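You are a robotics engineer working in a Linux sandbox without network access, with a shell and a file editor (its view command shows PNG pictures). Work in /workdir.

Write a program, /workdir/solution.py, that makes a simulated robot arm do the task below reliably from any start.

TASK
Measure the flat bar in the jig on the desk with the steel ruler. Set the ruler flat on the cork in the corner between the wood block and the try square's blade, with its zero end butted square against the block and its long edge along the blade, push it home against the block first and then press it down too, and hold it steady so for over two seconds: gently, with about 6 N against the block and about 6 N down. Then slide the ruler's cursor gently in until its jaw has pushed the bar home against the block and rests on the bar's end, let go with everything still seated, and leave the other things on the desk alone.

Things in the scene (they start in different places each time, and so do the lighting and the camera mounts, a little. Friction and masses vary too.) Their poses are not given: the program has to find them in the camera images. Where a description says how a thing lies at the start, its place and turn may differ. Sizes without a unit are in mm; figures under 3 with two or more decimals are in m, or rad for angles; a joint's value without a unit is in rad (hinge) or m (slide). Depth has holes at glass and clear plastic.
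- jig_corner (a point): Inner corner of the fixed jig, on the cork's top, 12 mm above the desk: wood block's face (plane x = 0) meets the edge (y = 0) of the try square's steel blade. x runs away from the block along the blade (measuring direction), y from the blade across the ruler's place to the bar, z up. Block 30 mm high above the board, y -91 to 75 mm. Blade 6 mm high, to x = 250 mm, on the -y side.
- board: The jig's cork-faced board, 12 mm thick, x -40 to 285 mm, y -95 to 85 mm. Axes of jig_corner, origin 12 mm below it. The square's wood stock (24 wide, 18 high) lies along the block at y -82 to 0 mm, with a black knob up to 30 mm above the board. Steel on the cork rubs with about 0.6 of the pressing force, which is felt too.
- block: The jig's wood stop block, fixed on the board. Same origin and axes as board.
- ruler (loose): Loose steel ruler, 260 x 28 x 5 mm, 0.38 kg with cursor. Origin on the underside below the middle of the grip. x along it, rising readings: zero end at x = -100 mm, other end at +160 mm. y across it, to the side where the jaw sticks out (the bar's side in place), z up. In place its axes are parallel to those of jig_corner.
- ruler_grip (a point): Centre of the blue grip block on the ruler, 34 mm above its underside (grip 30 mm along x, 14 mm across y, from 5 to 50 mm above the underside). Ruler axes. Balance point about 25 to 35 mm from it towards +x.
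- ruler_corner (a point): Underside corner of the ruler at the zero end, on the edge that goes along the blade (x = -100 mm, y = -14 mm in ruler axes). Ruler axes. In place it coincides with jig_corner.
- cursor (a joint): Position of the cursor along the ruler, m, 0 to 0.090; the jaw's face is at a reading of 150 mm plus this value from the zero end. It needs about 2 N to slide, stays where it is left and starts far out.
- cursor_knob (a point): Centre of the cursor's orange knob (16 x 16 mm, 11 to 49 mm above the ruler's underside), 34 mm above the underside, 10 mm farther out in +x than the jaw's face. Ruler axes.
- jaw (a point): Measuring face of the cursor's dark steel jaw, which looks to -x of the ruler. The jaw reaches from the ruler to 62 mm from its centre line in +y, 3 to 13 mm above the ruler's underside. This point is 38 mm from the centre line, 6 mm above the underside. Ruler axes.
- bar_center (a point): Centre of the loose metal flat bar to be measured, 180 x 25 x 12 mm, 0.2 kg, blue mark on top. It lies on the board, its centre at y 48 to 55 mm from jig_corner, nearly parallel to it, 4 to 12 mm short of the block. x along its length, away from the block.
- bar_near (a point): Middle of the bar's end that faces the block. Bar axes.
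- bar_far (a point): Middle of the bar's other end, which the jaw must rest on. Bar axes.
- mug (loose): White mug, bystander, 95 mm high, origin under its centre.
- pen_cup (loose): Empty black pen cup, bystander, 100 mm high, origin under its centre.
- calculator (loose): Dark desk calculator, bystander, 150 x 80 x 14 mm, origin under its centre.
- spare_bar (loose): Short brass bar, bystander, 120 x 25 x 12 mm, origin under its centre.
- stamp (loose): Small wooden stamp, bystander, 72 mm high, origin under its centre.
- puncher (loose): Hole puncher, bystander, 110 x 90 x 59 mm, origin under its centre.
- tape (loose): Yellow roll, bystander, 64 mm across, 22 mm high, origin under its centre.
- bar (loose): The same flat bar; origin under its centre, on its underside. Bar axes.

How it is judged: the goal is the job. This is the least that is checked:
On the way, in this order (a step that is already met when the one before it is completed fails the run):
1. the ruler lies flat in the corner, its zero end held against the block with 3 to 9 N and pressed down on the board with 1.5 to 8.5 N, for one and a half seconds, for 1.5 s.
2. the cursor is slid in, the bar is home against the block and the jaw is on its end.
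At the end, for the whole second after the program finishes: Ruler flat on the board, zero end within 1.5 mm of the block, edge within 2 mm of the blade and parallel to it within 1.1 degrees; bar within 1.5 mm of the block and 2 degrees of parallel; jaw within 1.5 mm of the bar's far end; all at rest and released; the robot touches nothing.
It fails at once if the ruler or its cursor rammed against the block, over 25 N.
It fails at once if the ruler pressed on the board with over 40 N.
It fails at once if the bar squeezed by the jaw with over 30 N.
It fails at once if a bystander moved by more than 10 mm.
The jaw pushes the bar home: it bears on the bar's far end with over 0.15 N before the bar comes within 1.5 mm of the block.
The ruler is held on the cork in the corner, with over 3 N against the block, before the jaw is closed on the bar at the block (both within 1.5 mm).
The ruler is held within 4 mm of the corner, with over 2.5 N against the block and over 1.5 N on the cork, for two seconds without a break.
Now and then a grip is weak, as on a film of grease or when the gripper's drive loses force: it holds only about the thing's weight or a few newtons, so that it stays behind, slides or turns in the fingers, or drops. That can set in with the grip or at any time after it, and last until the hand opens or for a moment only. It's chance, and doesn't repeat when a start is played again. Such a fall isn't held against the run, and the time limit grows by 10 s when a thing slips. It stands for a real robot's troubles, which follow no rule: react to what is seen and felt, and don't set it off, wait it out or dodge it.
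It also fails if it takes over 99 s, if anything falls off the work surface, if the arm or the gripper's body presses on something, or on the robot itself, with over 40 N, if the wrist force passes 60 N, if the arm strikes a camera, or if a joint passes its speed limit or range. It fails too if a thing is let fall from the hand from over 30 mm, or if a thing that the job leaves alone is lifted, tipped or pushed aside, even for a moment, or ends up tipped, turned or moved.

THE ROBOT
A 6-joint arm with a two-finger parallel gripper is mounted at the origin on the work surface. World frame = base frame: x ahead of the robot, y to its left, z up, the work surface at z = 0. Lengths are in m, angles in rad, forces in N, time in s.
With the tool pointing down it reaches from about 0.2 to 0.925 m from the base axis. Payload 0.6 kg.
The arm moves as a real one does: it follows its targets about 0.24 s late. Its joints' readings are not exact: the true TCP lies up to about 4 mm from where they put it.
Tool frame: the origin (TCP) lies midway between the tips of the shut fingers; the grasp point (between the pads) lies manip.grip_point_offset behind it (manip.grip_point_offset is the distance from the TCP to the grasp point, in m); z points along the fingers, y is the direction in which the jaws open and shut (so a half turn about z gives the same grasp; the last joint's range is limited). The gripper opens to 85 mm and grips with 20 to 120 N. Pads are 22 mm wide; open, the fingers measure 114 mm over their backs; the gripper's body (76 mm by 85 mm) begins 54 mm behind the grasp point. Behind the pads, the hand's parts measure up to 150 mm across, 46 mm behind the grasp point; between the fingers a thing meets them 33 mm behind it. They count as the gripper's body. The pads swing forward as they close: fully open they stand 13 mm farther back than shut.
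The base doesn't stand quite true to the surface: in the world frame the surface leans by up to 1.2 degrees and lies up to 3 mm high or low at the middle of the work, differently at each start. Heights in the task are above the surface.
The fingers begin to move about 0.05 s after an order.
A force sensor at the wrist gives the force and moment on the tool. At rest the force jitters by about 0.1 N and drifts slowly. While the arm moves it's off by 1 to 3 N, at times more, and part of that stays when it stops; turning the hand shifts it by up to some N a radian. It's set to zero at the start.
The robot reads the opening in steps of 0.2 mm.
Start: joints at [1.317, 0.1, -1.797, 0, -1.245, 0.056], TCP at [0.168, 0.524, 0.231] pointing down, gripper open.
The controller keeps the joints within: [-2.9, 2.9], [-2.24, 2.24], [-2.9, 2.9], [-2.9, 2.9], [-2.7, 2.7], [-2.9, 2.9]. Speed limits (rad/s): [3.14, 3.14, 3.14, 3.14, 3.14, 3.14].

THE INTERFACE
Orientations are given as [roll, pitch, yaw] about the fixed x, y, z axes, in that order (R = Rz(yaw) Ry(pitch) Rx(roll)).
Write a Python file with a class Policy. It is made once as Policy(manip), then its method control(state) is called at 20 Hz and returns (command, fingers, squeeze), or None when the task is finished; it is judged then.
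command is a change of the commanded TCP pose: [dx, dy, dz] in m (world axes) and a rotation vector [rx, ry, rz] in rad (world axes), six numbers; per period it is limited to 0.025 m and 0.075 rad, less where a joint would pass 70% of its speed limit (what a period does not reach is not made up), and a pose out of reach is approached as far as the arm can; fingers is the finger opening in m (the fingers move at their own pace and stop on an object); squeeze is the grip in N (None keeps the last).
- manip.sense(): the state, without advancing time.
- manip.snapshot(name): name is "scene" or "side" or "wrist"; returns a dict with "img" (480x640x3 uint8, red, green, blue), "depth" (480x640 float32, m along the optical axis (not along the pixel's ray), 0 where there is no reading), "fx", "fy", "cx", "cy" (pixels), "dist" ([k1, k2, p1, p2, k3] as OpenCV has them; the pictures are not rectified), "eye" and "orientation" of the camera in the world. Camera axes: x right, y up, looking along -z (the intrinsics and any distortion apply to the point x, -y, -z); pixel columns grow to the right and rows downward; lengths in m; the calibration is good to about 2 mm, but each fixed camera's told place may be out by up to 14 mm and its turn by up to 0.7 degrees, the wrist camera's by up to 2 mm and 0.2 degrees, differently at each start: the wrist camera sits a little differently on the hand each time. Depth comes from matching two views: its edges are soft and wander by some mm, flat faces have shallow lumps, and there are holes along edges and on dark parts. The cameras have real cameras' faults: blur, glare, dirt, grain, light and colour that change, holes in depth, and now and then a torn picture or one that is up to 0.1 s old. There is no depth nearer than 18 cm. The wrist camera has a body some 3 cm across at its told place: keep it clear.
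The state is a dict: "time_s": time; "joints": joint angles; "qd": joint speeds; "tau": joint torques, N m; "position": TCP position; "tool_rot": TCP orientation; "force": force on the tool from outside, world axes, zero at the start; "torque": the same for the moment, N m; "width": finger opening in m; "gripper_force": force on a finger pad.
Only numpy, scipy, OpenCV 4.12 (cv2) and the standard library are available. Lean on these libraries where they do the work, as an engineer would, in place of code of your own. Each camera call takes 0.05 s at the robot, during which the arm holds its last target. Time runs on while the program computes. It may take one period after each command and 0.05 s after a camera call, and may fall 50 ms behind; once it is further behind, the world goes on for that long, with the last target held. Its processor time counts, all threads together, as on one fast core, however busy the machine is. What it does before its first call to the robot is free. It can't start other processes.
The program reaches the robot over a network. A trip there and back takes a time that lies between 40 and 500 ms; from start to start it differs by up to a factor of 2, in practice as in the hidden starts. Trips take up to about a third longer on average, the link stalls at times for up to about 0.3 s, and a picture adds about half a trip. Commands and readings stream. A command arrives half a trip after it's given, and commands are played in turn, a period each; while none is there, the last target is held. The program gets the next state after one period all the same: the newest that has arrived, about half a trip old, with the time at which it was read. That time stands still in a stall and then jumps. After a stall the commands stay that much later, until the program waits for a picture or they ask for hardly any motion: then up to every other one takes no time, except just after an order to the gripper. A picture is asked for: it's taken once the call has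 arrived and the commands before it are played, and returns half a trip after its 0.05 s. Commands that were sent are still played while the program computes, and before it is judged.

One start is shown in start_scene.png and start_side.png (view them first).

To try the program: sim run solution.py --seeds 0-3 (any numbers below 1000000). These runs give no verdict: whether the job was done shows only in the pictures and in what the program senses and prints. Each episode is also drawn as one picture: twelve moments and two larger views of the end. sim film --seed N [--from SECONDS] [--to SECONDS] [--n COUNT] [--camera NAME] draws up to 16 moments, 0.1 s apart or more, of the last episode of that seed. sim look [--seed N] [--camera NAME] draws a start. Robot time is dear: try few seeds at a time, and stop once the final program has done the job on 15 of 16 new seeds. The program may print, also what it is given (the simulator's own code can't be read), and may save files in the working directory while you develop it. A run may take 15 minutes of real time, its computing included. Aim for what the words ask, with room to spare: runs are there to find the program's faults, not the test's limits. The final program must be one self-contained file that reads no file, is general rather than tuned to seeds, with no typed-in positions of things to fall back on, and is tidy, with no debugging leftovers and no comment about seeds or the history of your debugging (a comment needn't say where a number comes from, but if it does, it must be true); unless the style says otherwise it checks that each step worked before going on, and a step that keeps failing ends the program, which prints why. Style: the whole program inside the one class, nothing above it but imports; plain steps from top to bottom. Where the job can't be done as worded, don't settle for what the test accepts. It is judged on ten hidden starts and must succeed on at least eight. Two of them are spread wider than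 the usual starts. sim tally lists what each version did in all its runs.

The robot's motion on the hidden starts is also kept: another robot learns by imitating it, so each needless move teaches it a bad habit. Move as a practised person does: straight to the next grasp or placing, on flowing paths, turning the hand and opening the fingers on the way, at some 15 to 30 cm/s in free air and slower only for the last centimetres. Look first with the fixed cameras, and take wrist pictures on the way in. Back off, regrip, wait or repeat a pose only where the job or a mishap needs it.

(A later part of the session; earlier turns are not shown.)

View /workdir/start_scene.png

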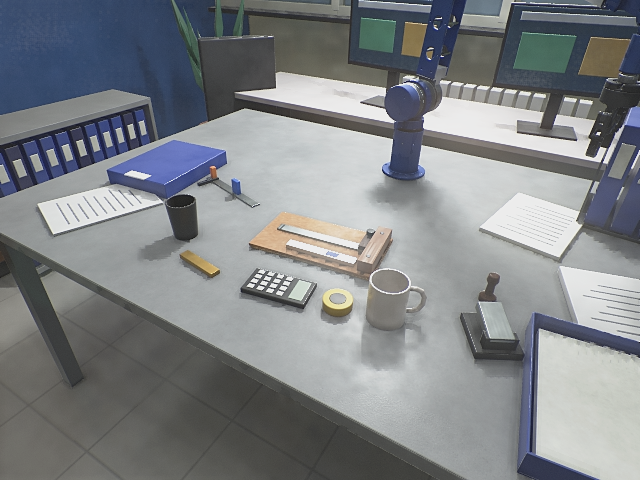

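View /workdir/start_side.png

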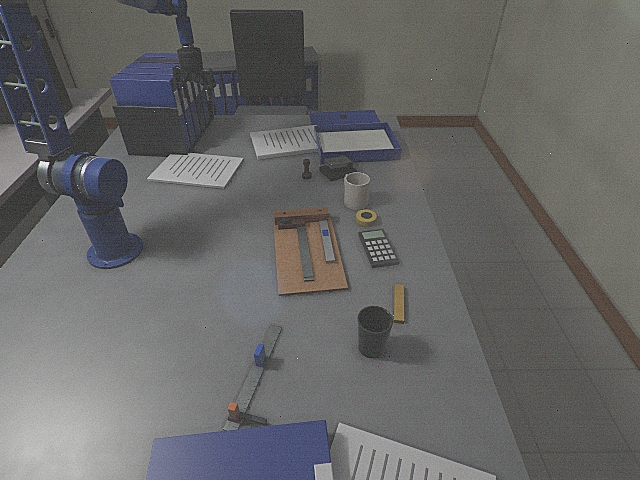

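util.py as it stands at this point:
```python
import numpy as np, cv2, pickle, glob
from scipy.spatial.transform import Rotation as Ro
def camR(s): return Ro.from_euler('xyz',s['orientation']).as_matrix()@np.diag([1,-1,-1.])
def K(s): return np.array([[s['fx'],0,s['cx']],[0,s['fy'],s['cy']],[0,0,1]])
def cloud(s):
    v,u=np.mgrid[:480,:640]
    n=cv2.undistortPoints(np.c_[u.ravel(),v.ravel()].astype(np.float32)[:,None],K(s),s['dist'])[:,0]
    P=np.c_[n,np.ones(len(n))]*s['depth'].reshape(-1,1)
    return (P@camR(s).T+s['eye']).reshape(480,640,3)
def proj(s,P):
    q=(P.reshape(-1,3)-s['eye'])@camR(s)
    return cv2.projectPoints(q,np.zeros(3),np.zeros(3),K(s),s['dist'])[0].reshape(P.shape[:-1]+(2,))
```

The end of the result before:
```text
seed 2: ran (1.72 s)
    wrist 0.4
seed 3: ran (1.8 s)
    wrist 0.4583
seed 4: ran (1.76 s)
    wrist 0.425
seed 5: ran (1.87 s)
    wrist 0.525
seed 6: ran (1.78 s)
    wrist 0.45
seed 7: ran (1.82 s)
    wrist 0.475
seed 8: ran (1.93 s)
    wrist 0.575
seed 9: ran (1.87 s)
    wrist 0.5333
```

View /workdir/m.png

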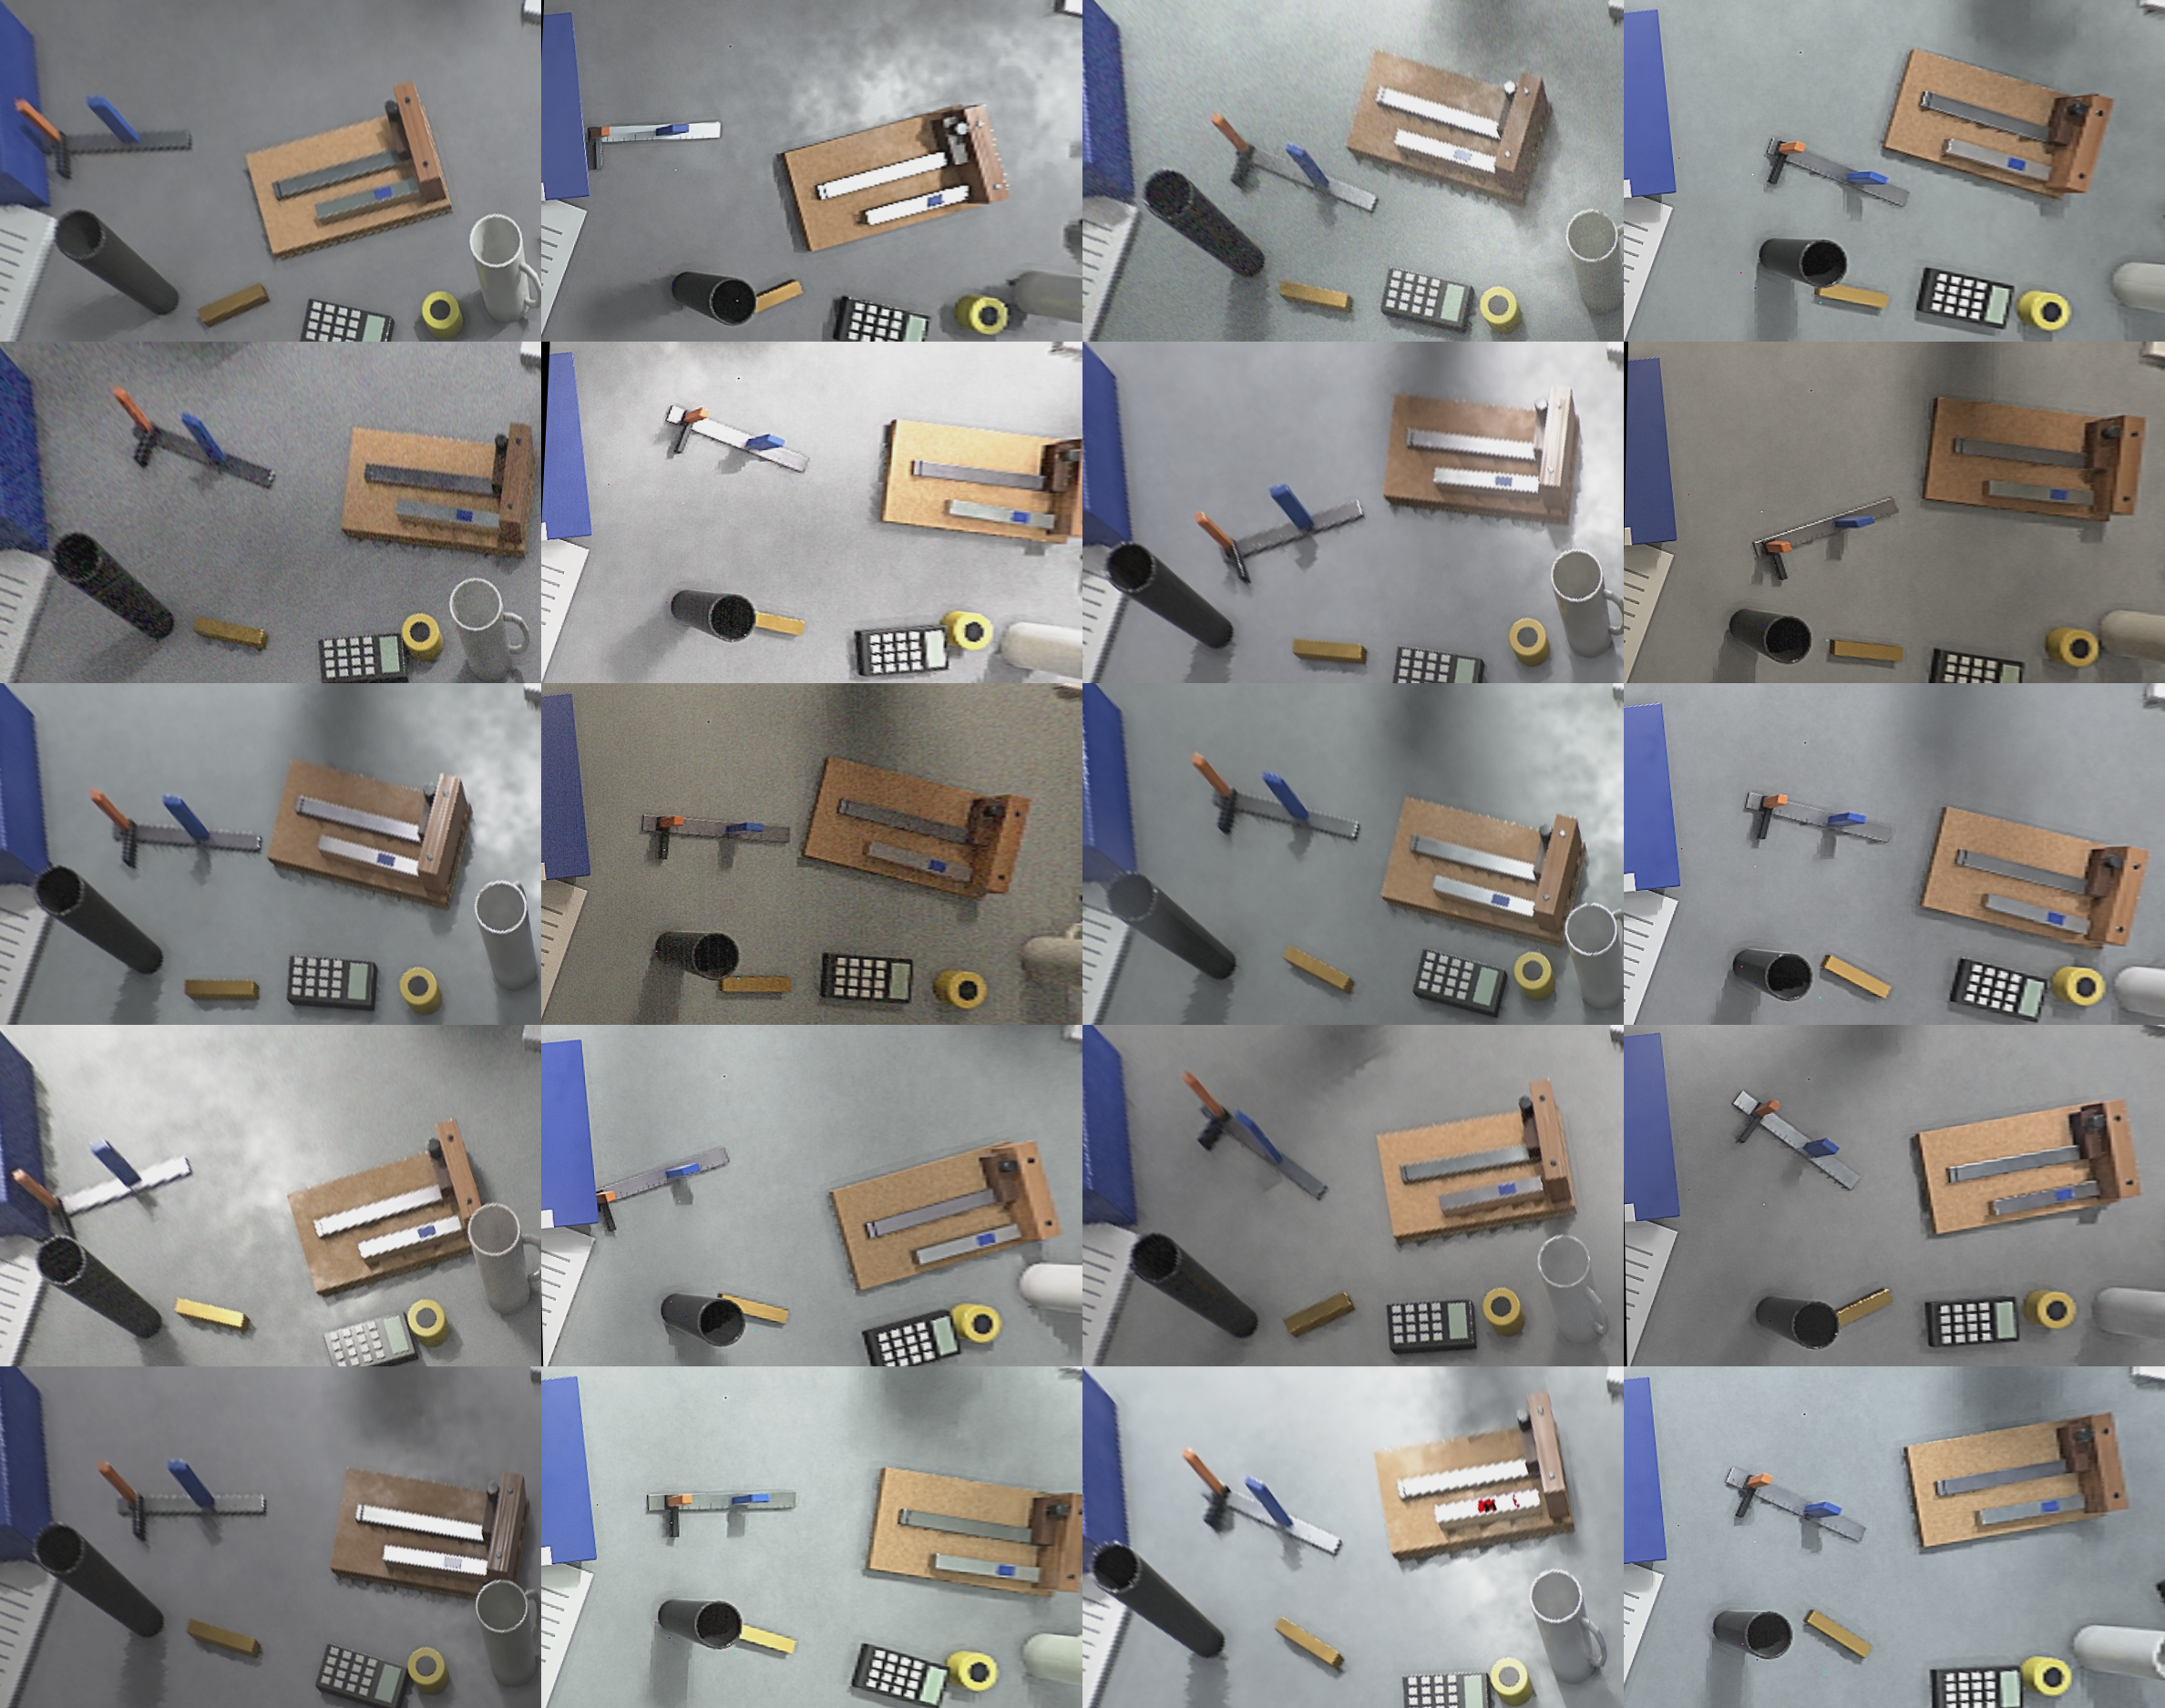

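```bash
cd /workdir; cat > base.py <<'E'
import cv2
import numpy as np
from scipy import ndimage
from scipy.spatial.transform import Rotation


class Base:
    def __init__(self, manip):
        self.manip = manip
        cv2.setNumThreads(1)
        self.steps = self.job()
        self.fingers, self.squeeze = 0.085, 60.0

    def control(self, state):
        self.state = state
        return next(self.steps, None)

    @staticmethod
    def pose(p=(0, 0, 0), rpy=(0, 0, 0)):
        T = np.eye(4)
        T[:3, :3], T[:3, 3] = Rotation.from_euler("xyz", rpy).as_matrix(), p
        return T

    def send(self, T):
        d = np.r_[T[:3, 3] - self.target[:3, 3], Rotation.from_matrix(T[:3, :3] @ self.target[:3, :3].T).as_rotvec()]
        self.target = T
        return d, self.fingers, self.squeeze

    def wait(self, t):
        for _ in range(round(t * 20)):
            yield self.send(self.target)

    def move(self, T, t):
        A = self.target; n = round(t * 20)
        r = Rotation.from_matrix(T[:3, :3] @ A[:3, :3].T).as_rotvec()
        for i in range(1, n + 1):
            s = i / n; s = s * s * (3 - 2 * s)
            B = np.eye(4); B[:3, 3] = A[:3, 3] + s * (T - A)[:3, 3]; B[:3, :3] = Rotation.from_rotvec(r * s).as_matrix() @ A[:3, :3]
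            yield self.send(B)

    def prep(self, s):
        s = dict(s)
        s["K"] = np.array([[s["fx"], 0, s["cx"]], [0, s["fy"], s["cy"]], [0, 0, 1]])
        s["T"] = self.pose(s["eye"], s["orientation"]) @ np.diag([1., -1, -1, 1])
        v, u = np.nonzero((s["depth"] > 0)&(s["depth"]<1.8))
        z = s["depth"][v, u]
        P = np.c_[(u - s["cx"]) / s["fx"] * z, (v - s["cy"]) / s["fy"] * z, z] @ s["T"][:3, :3].T + s["eye"]
        r = np.hypot(P[:, 0], P[:, 1])
        k = (P[:, 0] > .1) & (r > .2) & (r < .95) & (abs(P[:, 2]) < .15)
        P, C = P[k], s["img"][v[k], u[k]]
        Q = P[::max(1, len(P) // 4000)]; A = np.c_[Q[:, :2], np.ones(len(Q))]; e = Q[:, 2] - np.percentile(Q[:, 2], 30)
        for t in (.012, .006, .004, .003, .003):
            k = abs(e) < t; c = np.linalg.lstsq(A[k], Q[k, 2], rcond=None)[0]; e = Q[:, 2] - A @ c
        s["P"], s["hsv"], s["plane"] = P, cv2.cvtColor(C[None], cv2.COLOR_RGB2HSV)[0], c
        s["h"] = P[:, 2] - P[:, :2] @ c[:2] - c[2]
        return s

    def on_desk(self, c, xy, yaw, h=0):
        z = np.r_[-c[:2], 1]; z /= np.linalg.norm(z)
        y = np.cross(z, [np.cos(yaw), np.sin(yaw), 0]); y /= np.linalg.norm(y)
        T = np.eye(4); T[:3, :3] = np.c_[np.cross(y, z), y, z]; T[:3, 3] = np.r_[xy, c[:2] @ xy + c[2] + h]
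        return T

    def posts(self, s, m):
        m = m & (s["h"] > .02) & (s["h"] < .06)
        P, h = s["P"][m], s["h"][m]
        ij = ((P[:, :2] + [0, 1]) / .008).astype(int)
        G = np.zeros((125, 250), np.uint8); G[ij[:, 0], ij[:, 1]] = 1
        n, L = cv2.connectedComponents(G); l = L[ij[:, 0], ij[:, 1]]; out = []
        for i in range(1, n):
            k = l == i
            if k.sum() >= 8 and np.ptp(P[k, :2], axis=0).max() < .06 and h[k].max() > .036:
                top = k & (h > np.percentile(h[k], 90) - .006)
                out.append((P[top, :2].mean(0), k.sum()))
        return out

    def spot_ruler(self, s):
        H, S, V = s["hsv"].T
        B = self.posts(s, (H > 100) & (H < 125) & (S > 80)); O = self.posts(s, (H < 20) & (S > 100))
        c = [(min(n, m), b, o) for b, n in B for o, m in O if .09 < np.linalg.norm(o - b) < .17]
        if not c: return None
        n, b, o = max(c, key=lambda x: x[0]); d = o - b
        return self.on_desk(s["plane"], b, np.arctan2(d[1], d[0])), np.linalg.norm(d), n, len(c)

    def spot_jig(self, s):
        H, S, V = s["hsv"].T
        m = (H < 25) & (S > 50) & (s["h"] > .006) & (s["h"] < .05)
        P, h = s["P"][m, :2], s["h"][m]
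        _, i = np.unique((P / .005).astype(int) @ [1000, 1], return_index=True); P, h = P[i], h[i]
        best = (0,)
        for a in np.radians(np.arange(0, 180, 2)):
            R = np.array([[np.cos(a), -np.sin(a)], [np.sin(a), np.cos(a)]])
            q = P @ R; lo = q.min(0); ij = ((q - lo) / .005).astype(int)
            G = np.zeros(ij.max(0) + 1, np.float32); np.add.at(G, tuple(ij.T), 1)
            G = cv2.boxFilter(G, -1, (35, 63), normalize=False, borderType=cv2.BORDER_CONSTANT)
            if G.max() > best[0]: best = (G.max(), a, R, R @ (lo + (np.array(np.unravel_index(G.argmax(), G.shape)) + .5) * .005))
        n, a, R, c = best; q = (P - c) @ R
        k = (abs(q) < [.17, .09]).all(1) & (h > .03)
        if np.median(q[k, 0]) > 0: a += np.pi
        return self.on_desk(s["plane"], c, a, .012) @ self.pose([-.1225, .005, 0]), n
E
cat > t1.py <<'E'
from util import *
from base import Base
import time
Base.job=lambda s:None
b=Base(None);np.set_printoptions(precision=4,suppress=True)
f3=lambda T:np.r_[T[:3,3],np.degrees(np.arctan2(T[1,0],T[0,0]))]
for f in sorted(glob.glob('data/cap*')):
    d=pickle.load(open(f,'rb'))
    for n in ('scene','side'):
        t=time.time();s=b.prep(d[n]);t1=time.time();r=b.spot_ruler(s);j=b.spot_jig(s)
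        print(n[:4],r and (f3(r[0]),np.array(r[1:])),f3(j[0]),j[1],round(t1-t,3),round(time.time()-t1,3))
E
python3 t1.py
```

```text
scen (array([  0.4875,  -0.3762,  -0.0111, -87.3095]), array([ 0.1247, 36.    ,  1.    ])) [  0.5394   0.1285   0.0024 -74.0063] 1633.0 0.106 0.064
side (array([  0.4822,  -0.3845,  -0.0045, -88.0181]), array([ 0.1237, 67.    ,  1.    ])) [  0.5316   0.1203   0.005  -74.0043] 1557.0 0.068 0.052
scen (array([   0.5651,   -0.1839,    0.0114, -112.4396]), array([ 0.1457, 27.    ,  1.    ])) [   0.5143    0.1573    0.0304 -108.0128] 1109.0 0.052 0.041
side (array([   0.5656,   -0.1945,   -0.0022, -112.5987]), array([ 0.1393, 79.    ,  1.    ])) [   0.5074    0.1495    0.0161 -106.0112] 1661.0 0.043 0.025
scen (array([   0.448 ,   -0.2224,    0.0057, -111.4796]), array([ 0.1291, 48.    ,  2.    ])) [  0.5326   0.2934   0.0235 -98.0047] 1669.0 0.014 0.029
side (array([   0.4314,   -0.2266,    0.0022, -110.4295]), array([ 0.1281, 71.    ,  1.    ])) [  0.5154   0.2872   0.0263 -98.0018] 1521.0 0.011 0.025
scen (array([  0.5631,  -0.2121,  -0.0092, -71.2623]), array([ 0.1401, 53.    ,  1.    ])) [  0.4678   0.2084   0.0014 -95.9947] 1117.0 0.024 0.022
side (array([  0.5672,  -0.2147,  -0.0136, -72.6704]), array([ 0.1369, 87.    ,  1.    ])) [  0.4713   0.2152  -0.006  -96.0039] 1634.0 0.013 0.033
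scen (array([  0.5148,  -0.2511,   0.0163, -94.9034]), array([ 0.1251, 47.    ,  1.    ])) [   0.5453    0.1657    0.0265 -103.9927] 1400.0 0.016 0.024
side (array([  0.5082,  -0.2611,   0.0043, -94.3818]), array([ 0.1266, 79.    ,  1.    ])) [   0.5385    0.1517    0.0166 -103.9973] 1732.0 0.01 0.043
scen (array([   0.4742,   -0.2244,   -0.0189, -103.5934]), array([ 0.1285, 46.    ,  1.    ])) [   0.6106    0.2207    0.0046 -104.0039] 1551.0 0.012 0.027
side (array([   0.4927,   -0.2273,   -0.0065, -104.147 ]), array([ 0.127, 86.   ,  2.   ])) [   0.6232    0.216     0.0156 -103.9903] 1587.0 0.011 0.028
scen (array([  0.5187,  -0.3717,   0.0038, -71.4744]), array([ 0.1412, 34.    ,  1.    ])) [  0.5621   0.2009   0.0181 -74.0033] 1600.0 0.015 0.029
side (array([  0.5081,  -0.3672,   0.0043, -71.0655]), array([ 0.1411, 93.    ,  1.    ])) [  0.5554   0.2075   0.0174 -74.001 ] 1576.0 0.015 0.027
scen (array([   0.4765,   -0.2636,   -0.0042, -125.9796]), array([ 0.1203, 41.    ,  2.    ])) [  0.4961   0.2113   0.0084 -82.0017] 1605.0 0.016 0.028
side (array([   0.4696,   -0.2702,   -0.0043, -125.5672]), array([ 0.1149, 89.    ,  1.    ])) [  0.4823   0.2056   0.0084 -80.005 ] 1593.0 0.01 0.027
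scen (array([  0.4853,  -0.2437,  -0.0011, -90.0106]), array([ 0.1223, 48.    ,  1.    ])) [   0.5732    0.2768    0.0214 -100.0014] 1374.0 0.015 0.025
side (array([  0.4835,  -0.2499,  -0.0031, -87.4257]), array([ 0.124, 77.   ,  1.   ])) [  0.5666   0.2662   0.0186 -99.9946] 1528.0 0.011 0.024
scen (array([   0.5173,   -0.2503,   -0.0028, -114.6128]), array([ 0.1204, 42.    ,  1.    ])) [  0.4496   0.2069   0.0045 -79.9987] 1250.0 0.011 0.023
side (array([   0.5042,   -0.267 ,    0.0002, -114.7926]), array([  0.1199, 101.    ,   1.    ])) [  0.4371   0.1901   0.01   -79.997 ] 1567.0 0.015 0.025
```

```bash
cd /workdir; cat > logger.txt <<'E'


import pickle, time as _t
_P = Policy
class _M:
    def __init__(s, m, L): s.m, s.L, s.grip_point_offset = m, L, m.grip_point_offset
    def sense(s): return s.m.sense()
    def snapshot(s, n):
        r = s.m.snapshot(n); s.L['pics'].append(dict(r, name=n, state=s.m.sense(), target=getattr(s.p,'target',None))); return r
class Policy(_P):
    def __init__(s, m):
        s.L = {'pics': [], 'log': []}; mm=_M(m, s.L); mm.p=s; _P.__init__(s, mm)
    def control(s, st):
        try: r = _P.control(s, st)
        except Exception:
            import traceback; print(traceback.format_exc()); r = None
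        s.L['log'].append((st, s.target.copy(), s.fingers))
        if r is None:
            s.L['vars']={k:v for k,v in s.__dict__.items() if isinstance(v,(np.ndarray,float,int))}
            f='/workdir/data/run_%d.pkl' % (_t.time() * 1000); pickle.dump(s.L, open(f, 'wb')); print('LOG',f)
        return r
E
cat > go.sh <<'E'
#!/bin/bash
# go.sh program seeds tag
cat $1 logger.txt > dbg.py; sim run dbg.py --seeds $2 > out.txt; cat out.txt | grep -v LOG
awk -v t=$3 '/^seed/{s=$2+0} /LOG/{print "mv "$2" data/"t"_"s".pkl"}' out.txt | sh
E
chmod +x go.sh
cat base.py > probe.py; cat >> probe.py <<'E'

class Policy(Base):
    def job(self):
        self.target = self.pose(self.state["position"], self.state["tool_rot"])
        s = self.prep(self.manip.snapshot("side"))
        R0 = self.spot_ruler(s)[0]; J = self.spot_jig(s)[0]
        hand = lambda x, y, z: self.pose([x, y, z], [np.pi, 0, np.pi])
        yield from self.move(R0 @ hand(0.02, 0, .11), 4)
        yield from self.wait(.2)
        s = self.prep(self.manip.snapshot("wrist"))
        R = self.spot_ruler(s)[0]; print(R0, R)
        J = self.on_desk(s["plane"], J[:2, 3] + (R - R0)[:2, 3], np.arctan2(J[1, 0], J[0, 0]), .012)
        self.fingers = .04
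        yield from self.move(R @ hand(0, 0, .018), 1.2)
        self.fingers = 0
        yield from self.wait(1.2)
        self.manip.snapshot("wrist")
        yield from self.move(R @ hand(0, 0, .021), .5)
        yield from self.wait(1)
        f0 = self.state["force"][2]
        for i in range(150):
            if self.state["force"][2] - f0 > 8: break
            yield self.send(self.pose([0, 0, -.00006]) @ self.target)
        yield from self.wait(1.5)
        yield from self.move(R @ hand(0, 0, .075), .8)
        yield from self.move(J @ hand(.115, .018, .018 + .04), 2.5)
        yield from self.wait(.2)
        self.manip.snapshot("wrist")
        yield from self.wait(1)
        self.manip.snapshot("wrist")
E
./go.sh probe.py 0-2 probe
```

```bash
cd /workdir; cat > pics.py <<'E'
from util import *
import sys
rows=[]
for f in sys.argv[1:]:
    d=pickle.load(open('data/%s.pkl'%f,'rb'));rows+=[p['img'][...,::-1] for p in d['pics'] if p['name']=='wrist'][:3]
cv2.imwrite('m.png',np.vstack([np.hstack(rows[i:i+3]) for i in range(0,len(rows),3)]))
E
cat > tr.py <<'E'
from util import *
import sys
d=pickle.load(open('data/%s.pkl'%sys.argv[1],'rb'));a,b,k=map(float,sys.argv[2:5])
L=[l for l in d['log'] if a<=l[0]['time_s']<=b]
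T0=L[0][1];R=T0[:3,:3]@np.diag([-1,1,-1.]);o=T0[:3,3]
if 'jig' in d['vars'] and len(sys.argv)<6: R=d['vars']['jig'][:3,:3];o=d['vars']['jig'][:3,3]
F=lambda v,f:' '.join(f%x for x in v)
for st,T,fi in L[::int(k)]:
    rv=np.degrees(Ro.from_matrix(R.T@T[:3,:3]@np.diag([-1,1,-1.])).as_rotvec())
    print('%.2f'%st['time_s'],'c',F((T[:3,3]-o)@R*1e3,'%.2f'),'p',F((st['position']-o)@R*1e3,'%.2f'),'r',F(rv,'%.2f'),'F',F(st['force']@R,'%.2f'),'M',F(st['torque']@R*1e3,'%.0f'),'w %.1f %.0f'%(st['width']*1e3,st['gripper_force']))
E
python3 pics.py probe_0 probe_1 probe_2; python3 tr.py probe_0 4 30 3
```

View /workdir/m.png

```text
seed 0: ran (18.1 s, 0.05 s of it while the program computed)
  peaks (forces smoothed over 0.04 s; joint_speed as a share of its limit): {'wrist_N': 9.19, 'joint_speed': 0.25}
  printed:
    [[-0.37404972  0.92734053  0.01124012  0.56502293]
     [-0.92734598 -0.37385608 -0.01615727 -0.19300253]
     [-0.01078111 -0.0164671   0.99980628 -0.00219664]
     [ 0.          0.          0.          1.        ]] [[-3.75262649e-01  9.26918511e-01  1.35374715e-04  5.70779142e-01]
     [-9.26825527e-01 -3.75222927e-01 -1.42196478e-02 -1.89681934e-01]
     [-1.31296591e-02 -5.46157144e-03  9.99898887e-01  4.51843140e-03]
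     [ 0.00000000e+00  0.00000000e+00  0.00000000e+00  1.00000000e+00]]
seed 1: ran (18.13 s, 0.05 s of it while the program computed)
  peaks (forces smoothed over 0.04 s; joint_speed as a share of its limit): {'wrist_N': 10.92, 'joint_speed': 0.36}
  printed:
    [[ 0.02373649  0.99946988  0.02228306  0.48266216]
     [-0.99971658  0.02368987  0.00235383 -0.38434155]
     [ 0.0018247  -0.02233262  0.99974893 -0.0045102 ]
     [ 0.          0.          0.          1.        ]] [[ 0.03408295  0.99932144  0.01396434  0.48009772]
     [-0.99941843  0.03406457  0.00155232 -0.37606046]
     [ 0.00107557 -0.01400913  0.99990129  0.00583642]
     [ 0.          0.          0.          1.        ]]
seed 2: ran (17.83 s, 0.05 s of it while the program computed)
  peaks (forces smoothed over 0.04 s; joint_speed as a share of its limit): {'wrist_N': 11.83, 'joint_speed': 0.28}
  printed:
    [[-0.23085734  0.97290689 -0.01253295  0.49173712]
     [-0.97275191 -0.23106578 -0.01903493 -0.22707082]
     [-0.02141515  0.0077971   0.99974026 -0.00647222]
     [ 0.          0.          0.          1.        ]] [[-0.25087205  0.9679842  -0.00835464  0.4811581 ]
     [-0.96787385 -0.25097486 -0.0152259  -0.23305165]
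     [-0.01683523  0.00426649  0.99984917 -0.00160621]
     [ 0.          0.          0.          1.        ]]
seed 0 drawn, picture: /workdir/pics/film_13_0.png
seed 1 drawn, picture: /workdir/pics/film_13_1.png
seed 2 drawn, picture: /workdir/pics/film_13_2.png
3 run
```

```text
4.03 c 0.00 0.00 0.00 p -22.51 -25.79 5.34 r 0.00 0.00 0.00 F -0.01 -0.26 0.38 M 28 -19 -3 w 85.0 0
4.18 c 0.99 1.18 -0.20 p -11.77 -12.97 2.96 r -0.00 0.00 -0.01 F 0.58 0.59 -0.03 M 35 -9 0 w 85.0 0
4.33 c 0.99 1.18 -0.20 p -4.77 -4.75 1.44 r -0.00 0.00 -0.01 F 0.15 -0.01 -0.07 M 36 -17 -7 w 85.0 0
4.66 c -0.09 1.34 -3.86 p -0.36 0.44 0.67 r 0.03 0.01 -0.01 F 0.00 0.09 0.12 M 7 -18 0 w 85.0 0
4.80 c -2.96 1.77 -13.52 p -0.10 0.74 0.41 r 0.10 0.02 -0.02 F -0.07 0.01 0.05 M 11 -4 5 w 70.5 0
4.95 c -7.00 2.38 -27.18 p -0.22 1.91 -1.86 r 0.20 0.04 -0.03 F -0.15 0.19 0.28 M 19 -5 -2 w 48.5 0
5.10 c -11.64 3.07 -42.83 p -2.19 2.17 -9.58 r 0.31 0.07 -0.04 F 0.16 -0.37 -0.21 M 20 -5 14 w 40.0 0
5.25 c -16.28 3.77 -58.49 p -5.84 2.35 -21.60 r 0.43 0.09 -0.06 F 0.84 0.37 0.41 M 25 -11 0 w 40.0 0
5.41 c -20.32 4.38 -72.15 p -10.56 2.87 -36.84 r 0.53 0.12 -0.07 F -0.34 -0.39 -0.48 M 23 -6 -1 w 40.0 0
5.56 c -23.19 4.81 -81.81 p -15.00 3.47 -51.48 r 0.60 0.13 -0.08 F -0.17 0.19 0.62 M 14 -11 3 w 40.0 0
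5.71 c -24.27 4.97 -85.47 p -19.07 4.02 -65.11 r 0.63 0.14 -0.08 F 0.35 0.56 0.37 M 14 -6 -6 w 40.0 0
5.86 c -24.27 4.97 -85.47 p -22.22 4.41 -75.81 r 0.63 0.14 -0.08 F 0.01 0.22 -0.07 M 14 4 2 w 40.0 0
6.00 c -24.27 4.97 -85.47 p -23.90 4.62 -81.46 r 0.63 0.14 -0.08 F -0.42 0.35 0.13 M 10 -8 -1 w 25.5 0
6.15 c -24.27 4.97 -85.47 p -24.51 5.37 -82.73 r 0.63 0.14 -0.08 F 0.74 -1.21 6.15 M -158 -165 -39 w 13.0 62
6.31 c -24.27 4.97 -85.47 p -24.62 5.67 -82.73 r 0.63 0.14 -0.08 F 0.62 -1.96 8.08 M -249 -123 -56 w 13.0 62
6.45 c -24.27 4.97 -85.47 p -24.66 5.79 -82.74 r 0.63 0.14 -0.08 F 0.51 -2.01 8.67 M -261 -125 -50 w 13.0 62
6.61 c -24.27 4.97 -85.47 p -24.70 5.84 -82.71 r 0.63 0.14 -0.08 F 0.42 -1.98 8.72 M -275 -135 -46 w 13.0 63
6.76 c -24.27 4.97 -85.47 p -24.68 5.85 -82.72 r 0.63 0.14 -0.08 F 0.53 -2.01 9.00 M -272 -133 -49 w 13.0 63
6.91 c -24.27 4.97 -85.47 p -24.71 5.84 -82.73 r 0.63 0.14 -0.08 F 0.51 -2.13 8.84 M -267 -132 -60 w 13.0 63
7.22 c -24.27 4.96 -84.82 p -24.68 5.86 -82.73 r 0.63 0.14 -0.08 F 0.53 -2.06 8.96 M -262 -129 -54 w 13.0 63
7.38 c -24.27 4.95 -83.53 p -24.69 5.84 -82.74 r 0.63 0.14 -0.08 F 0.61 -1.88 8.95 M -271 -141 -60 w 13.0 63
7.53 c -24.26 4.94 -82.56 p -24.69 5.85 -82.72 r 0.63 0.14 -0.08 F 0.47 -1.59 8.46 M -175 -119 -44 w 13.0 63
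7.68 c -24.26 4.94 -82.47 p -24.69 5.81 -82.73 r 0.63 0.14 -0.08 F 0.58 0.35 4.14 M 179 -139 -37 w 13.0 62
7.83 c -24.26 4.94 -82.47 p -24.77 5.30 -82.69 r 0.63 0.14 -0.08 F -0.06 0.73 0.80 M 217 -37 18 w 13.0 62
7.97 c -24.26 4.94 -82.47 p -24.85 4.75 -82.67 r 0.63 0.14 -0.08 F 0.06 0.54 -0.79 M 162 -3 19 w 13.0 61
8.13 c -24.26 4.94 -82.47 p -24.89 4.30 -82.65 r 0.63 0.14 -0.08 F -0.05 0.52 -2.10 M 90 -2 23 w 13.0 61
8.28 c -24.26 4.94 -82.47 p -24.93 4.14 -82.59 r 0.63 0.14 -0.08 F 0.02 0.26 -2.92 M 40 -0 14 w 13.0 61
8.43 c -24.26 4.94 -82.47 p -24.96 4.16 -82.45 r 0.63 0.14 -0.08 F 0.02 0.25 -3.17 M 21 48 12 w 13.0 61
8.57 c -24.26 4.94 -82.47 p -24.99 4.17 -82.33 r 0.63 0.14 -0.08 F 0.03 0.20 -3.42 M 20 88 -4 w 13.0 61
8.73 c -24.26 4.94 -82.65 p -25.01 4.19 -82.27 r 0.63 0.14 -0.08 F -0.11 0.29 -3.45 M 25 113 -2 w 13.0 61
8.88 c -24.26 4.94 -82.83 p -25.03 4.19 -82.25 r 0.63 0.14 -0.08 F -0.03 0.09 -3.67 M -3 134 -2 w 13.0 61
9.03 c -24.26 4.94 -83.01 p -25.06 4.42 -82.10 r 0.63 0.14 -0.08 F 0.02 0.22 -3.46 M 16 148 -4 w 13.0 61
9.18 c -24.26 4.95 -83.19 p -25.08 4.57 -82.00 r 0.63 0.14 -0.08 F 0.05 0.07 -3.59 M 10 135 2 w 13.0 61
9.32 c -24.26 4.95 -83.37 p -25.10 4.75 -81.99 r 0.63 0.14 -0.08 F -0.07 0.14 -3.63 M 24 144 -5 w 13.0 61
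9.45 c -24.25 4.95 -83.55 p -25.11 4.88 -82.00 r 0.63 0.14 -0.08 F -0.03 0.15 -3.68 M 2 139 6 w 13.0 61
9.62 c -24.25 4.96 -83.73 p -25.14 5.00 -82.12 r 0.63 0.14 -0.08 F -0.12 0.29 -3.47 M 5 118 4 w 13.0 61
9.78 c -24.25 4.96 -83.91 p -25.08 5.01 -82.47 r 0.63 0.14 -0.08 F 0.01 0.08 -2.91 M 11 45 -11 w 13.0 61
9.93 c -24.25 4.96 -84.09 p -24.97 5.08 -82.66 r 0.63 0.14 -0.08 F -0.02 -0.22 -1.91 M -13 -13 -18 w 13.0 61
10.08 c -24.25 4.97 -84.27 p -24.96 5.23 -82.66 r 0.63 0.14 -0.08 F -0.08 -0.45 -0.24 M -71 -18 -32 w 13.0 61
10.23 c -24.24 4.97 -84.45 p -24.96 5.37 -82.68 r 0.63 0.14 -0.08 F 0.05 -0.84 1.74 M -116 -27 -24 w 13.0 61
10.38 c -24.24 4.97 -84.63 p -24.97 5.51 -82.69 r 0.63 0.14 -0.08 F 0.11 -1.25 3.91 M -160 -25 -33 w 13.0 62
10.53 c -24.24 4.97 -84.63 p -24.96 5.63 -82.70 r 0.63 0.14 -0.08 F -0.02 -1.49 5.99 M -222 -16 -45 w 13.0 62
10.68 c -24.24 4.97 -84.63 p -24.97 5.77 -82.70 r 0.63 0.14 -0.08 F -0.04 -1.53 6.49 M -226 -21 -33 w 13.0 62
10.83 c -24.24 4.97 -84.63 p -24.97 5.82 -82.70 r 0.63 0.14 -0.08 F 0.13 -1.66 6.59 M -229 -25 -34 w 13.0 62
10.98 c -24.24 4.97 -84.63 p -24.98 5.83 -82.71 r 0.63 0.14 -0.08 F 0.00 -1.56 6.64 M -212 -26 -40 w 13.0 62
11.13 c -24.24 4.97 -84.63 p -24.98 5.83 -82.71 r 0.63 0.14 -0.08 F 0.21 -1.51 6.57 M -239 -40 -39 w 13.0 62
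11.28 c -24.24 4.97 -84.63 p -24.98 5.85 -82.69 r 0.63 0.14 -0.08 F 0.11 -1.78 6.59 M -230 -19 -41 w 13.0 62
11.43 c -24.24 4.97 -84.63 p -24.99 5.83 -82.72 r 0.63 0.14 -0.08 F -0.11 -1.71 6.70 M -241 -32 -43 w 13.0 62
11.58 c -24.24 4.97 -84.63 p -24.99 5.84 -82.70 r 0.63 0.14 -0.08 F 0.12 -1.61 6.63 M -235 -22 -45 w 13.0 62
11.72 c -24.24 4.97 -84.63 p -24.98 5.83 -82.71 r 0.63 0.14 -0.08 F 0.09 -1.72 6.69 M -227 -20 -39 w 13.0 62
11.88 c -24.24 4.97 -84.63 p -24.98 5.84 -82.71 r 0.63 0.14 -0.08 F 0.15 -1.68 6.62 M -223 -28 -49 w 13.0 62
12.03 c -24.23 4.91 -79.45 p -24.98 5.84 -82.71 r 0.63 0.14 -0.08 F 0.11 -1.59 6.63 M -228 -32 -39 w 13.0 62
12.18 c -24.21 4.77 -66.86 p -24.97 5.84 -82.70 r 0.63 0.14 -0.08 F 0.06 -1.48 5.79 M -201 -34 -33 w 13.0 62
12.33 c -24.18 4.60 -51.32 p -24.85 4.20 -81.43 r 0.63 0.14 -0.08 F -0.22 -0.07 -3.98 M -28 119 6 w 13.0 61
12.47 c -24.15 4.44 -37.25 p -24.92 3.07 -73.01 r 0.63 0.14 -0.08 F -0.24 -0.52 -3.80 M 8 156 3 w 13.0 61
12.63 c -24.14 4.35 -29.11 p -25.17 4.31 -57.30 r 0.63 0.14 -0.08 F -0.21 -0.29 -3.34 M 16 122 -1 w 13.0 61
12.78 c -24.99 3.61 -28.51 p -25.07 4.66 -43.84 r 0.63 0.14 -0.05 F -0.18 0.06 -3.83 M 27 140 -4 w 13.0 61
12.93 c -29.23 -0.06 -28.65 p -24.95 4.69 -33.87 r 0.63 0.14 0.09 F 0.22 0.33 -3.49 M 22 122 6 w 13.0 61
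13.07 c -36.63 -6.44 -28.91 p -25.06 4.04 -29.76 r 0.63 0.13 0.33 F -0.02 0.46 -3.72 M 22 114 6 w 13.0 61
13.23 c -46.69 -15.13 -29.26 p -28.11 1.38 -28.38 r 0.63 0.13 0.66 F 0.12 0.42 -3.84 M 47 107 11 w 13.0 61
13.38 c -58.96 -25.73 -29.68 p -34.45 -4.50 -28.49 r 0.63 0.13 1.07 F 0.11 0.45 -3.98 M 30 113 7 w 13.0 61
13.53 c -72.96 -37.82 -30.17 p -43.59 -12.07 -28.57 r 0.63 0.13 1.53 F -0.42 -0.10 -4.12 M 31 127 -1 w 13.0 61
13.68 c -88.21 -50.99 -30.69 p -54.96 -21.64 -28.83 r 0.63 0.13 2.04 F -0.15 0.58 -3.61 M 13 130 8 w 13.0 61
13.82 c -104.25 -64.84 -31.25 p -67.35 -32.21 -29.19 r 0.63 0.12 2.57 F 0.53 -0.27 -3.80 M 10 130 16 w 13.0 61
13.97 c -120.61 -78.97 -31.81 p -81.92 -44.64 -29.65 r 0.63 0.12 3.11 F 0.33 -0.57 -2.42 M 3 122 -5 w 13.0 61
14.13 c -136.81 -92.96 -32.37 p -98.39 -58.75 -30.21 r 0.63 0.12 3.65 F -0.02 -0.04 -3.74 M 17 135 12 w 13.0 61
14.28 c -152.38 -106.40 -32.91 p -114.48 -72.59 -30.79 r 0.63 0.11 4.16 F 0.01 0.27 -3.69 M 6 134 -10 w 13.0 61
14.43 c -166.85 -118.90 -33.41 p -130.59 -86.48 -31.35 r 0.64 0.11 4.64 F -0.11 -0.10 -4.43 M 6 143 -0 w 13.0 61
14.58 c -179.75 -130.03 -33.86 p -146.26 -100.04 -31.91 r 0.64 0.11 5.07 F -0.25 0.30 -4.21 M -2 153 -3 w 13.0 61
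14.73 c -190.60 -139.40 -34.23 p -161.03 -112.82 -32.42 r 0.64 0.11 5.43 F 0.25 -0.07 -3.53 M -18 147 4 w 13.0 61
14.88 c -198.93 -146.60 -34.52 p -174.41 -124.46 -32.93 r 0.64 0.10 5.71 F 0.58 -0.15 -4.18 M -11 155 -8 w 13.0 61
15.03 c -204.28 -151.22 -34.71 p -185.93 -134.50 -33.33 r 0.64 0.10 5.88 F 0.18 -0.12 -3.70 M -23 143 11 w 13.0 61
15.18 c -206.17 -152.85 -34.77 p -194.71 -142.19 -33.65 r 0.64 0.10 5.95 F -0.35 -0.29 -3.54 M -34 154 -1 w 13.0 61
15.33 c -206.17 -152.85 -34.77 p -201.60 -148.26 -33.92 r 0.64 0.10 5.95 F -0.21 -0.42 -4.05 M -34 166 0 w 13.0 61
15.65 c -206.17 -152.85 -34.77 p -206.17 -152.35 -34.11 r 0.64 0.10 5.95 F 0.14 0.29 -3.77 M -14 142 4 w 13.0 61
15.79 c -206.17 -152.85 -34.77 p -206.48 -152.65 -34.13 r 0.64 0.10 5.95 F -0.16 0.20 -3.80 M -14 135 10 w 13.0 61
15.95 c -206.17 -152.85 -34.77 p -206.64 -152.81 -34.13 r 0.64 0.10 5.95 F -0.15 0.02 -3.69 M -14 133 9 w 13.0 61
16.09 c -206.17 -152.85 -34.77 p -206.72 -152.85 -34.11 r 0.64 0.10 5.95 F -0.04 0.02 -3.60 M -21 138 1 w 13.0 61
16.25 c -206.17 -152.85 -34.77 p -206.78 -152.92 -34.14 r 0.64 0.10 5.95 F -0.03 0.06 -3.83 M -9 138 -6 w 13.0 61
16.39 c -206.17 -152.85 -34.77 p -206.80 -152.93 -34.14 r 0.64 0.10 5.95 F -0.02 -0.02 -3.65 M -14 144 -1 w 13.0 61
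16.55 c -206.17 -152.85 -34.77 p -206.82 -152.92 -34.12 r 0.64 0.10 5.95 F -0.14 -0.13 -3.67 M -22 129 -3 w 13.0 61
```

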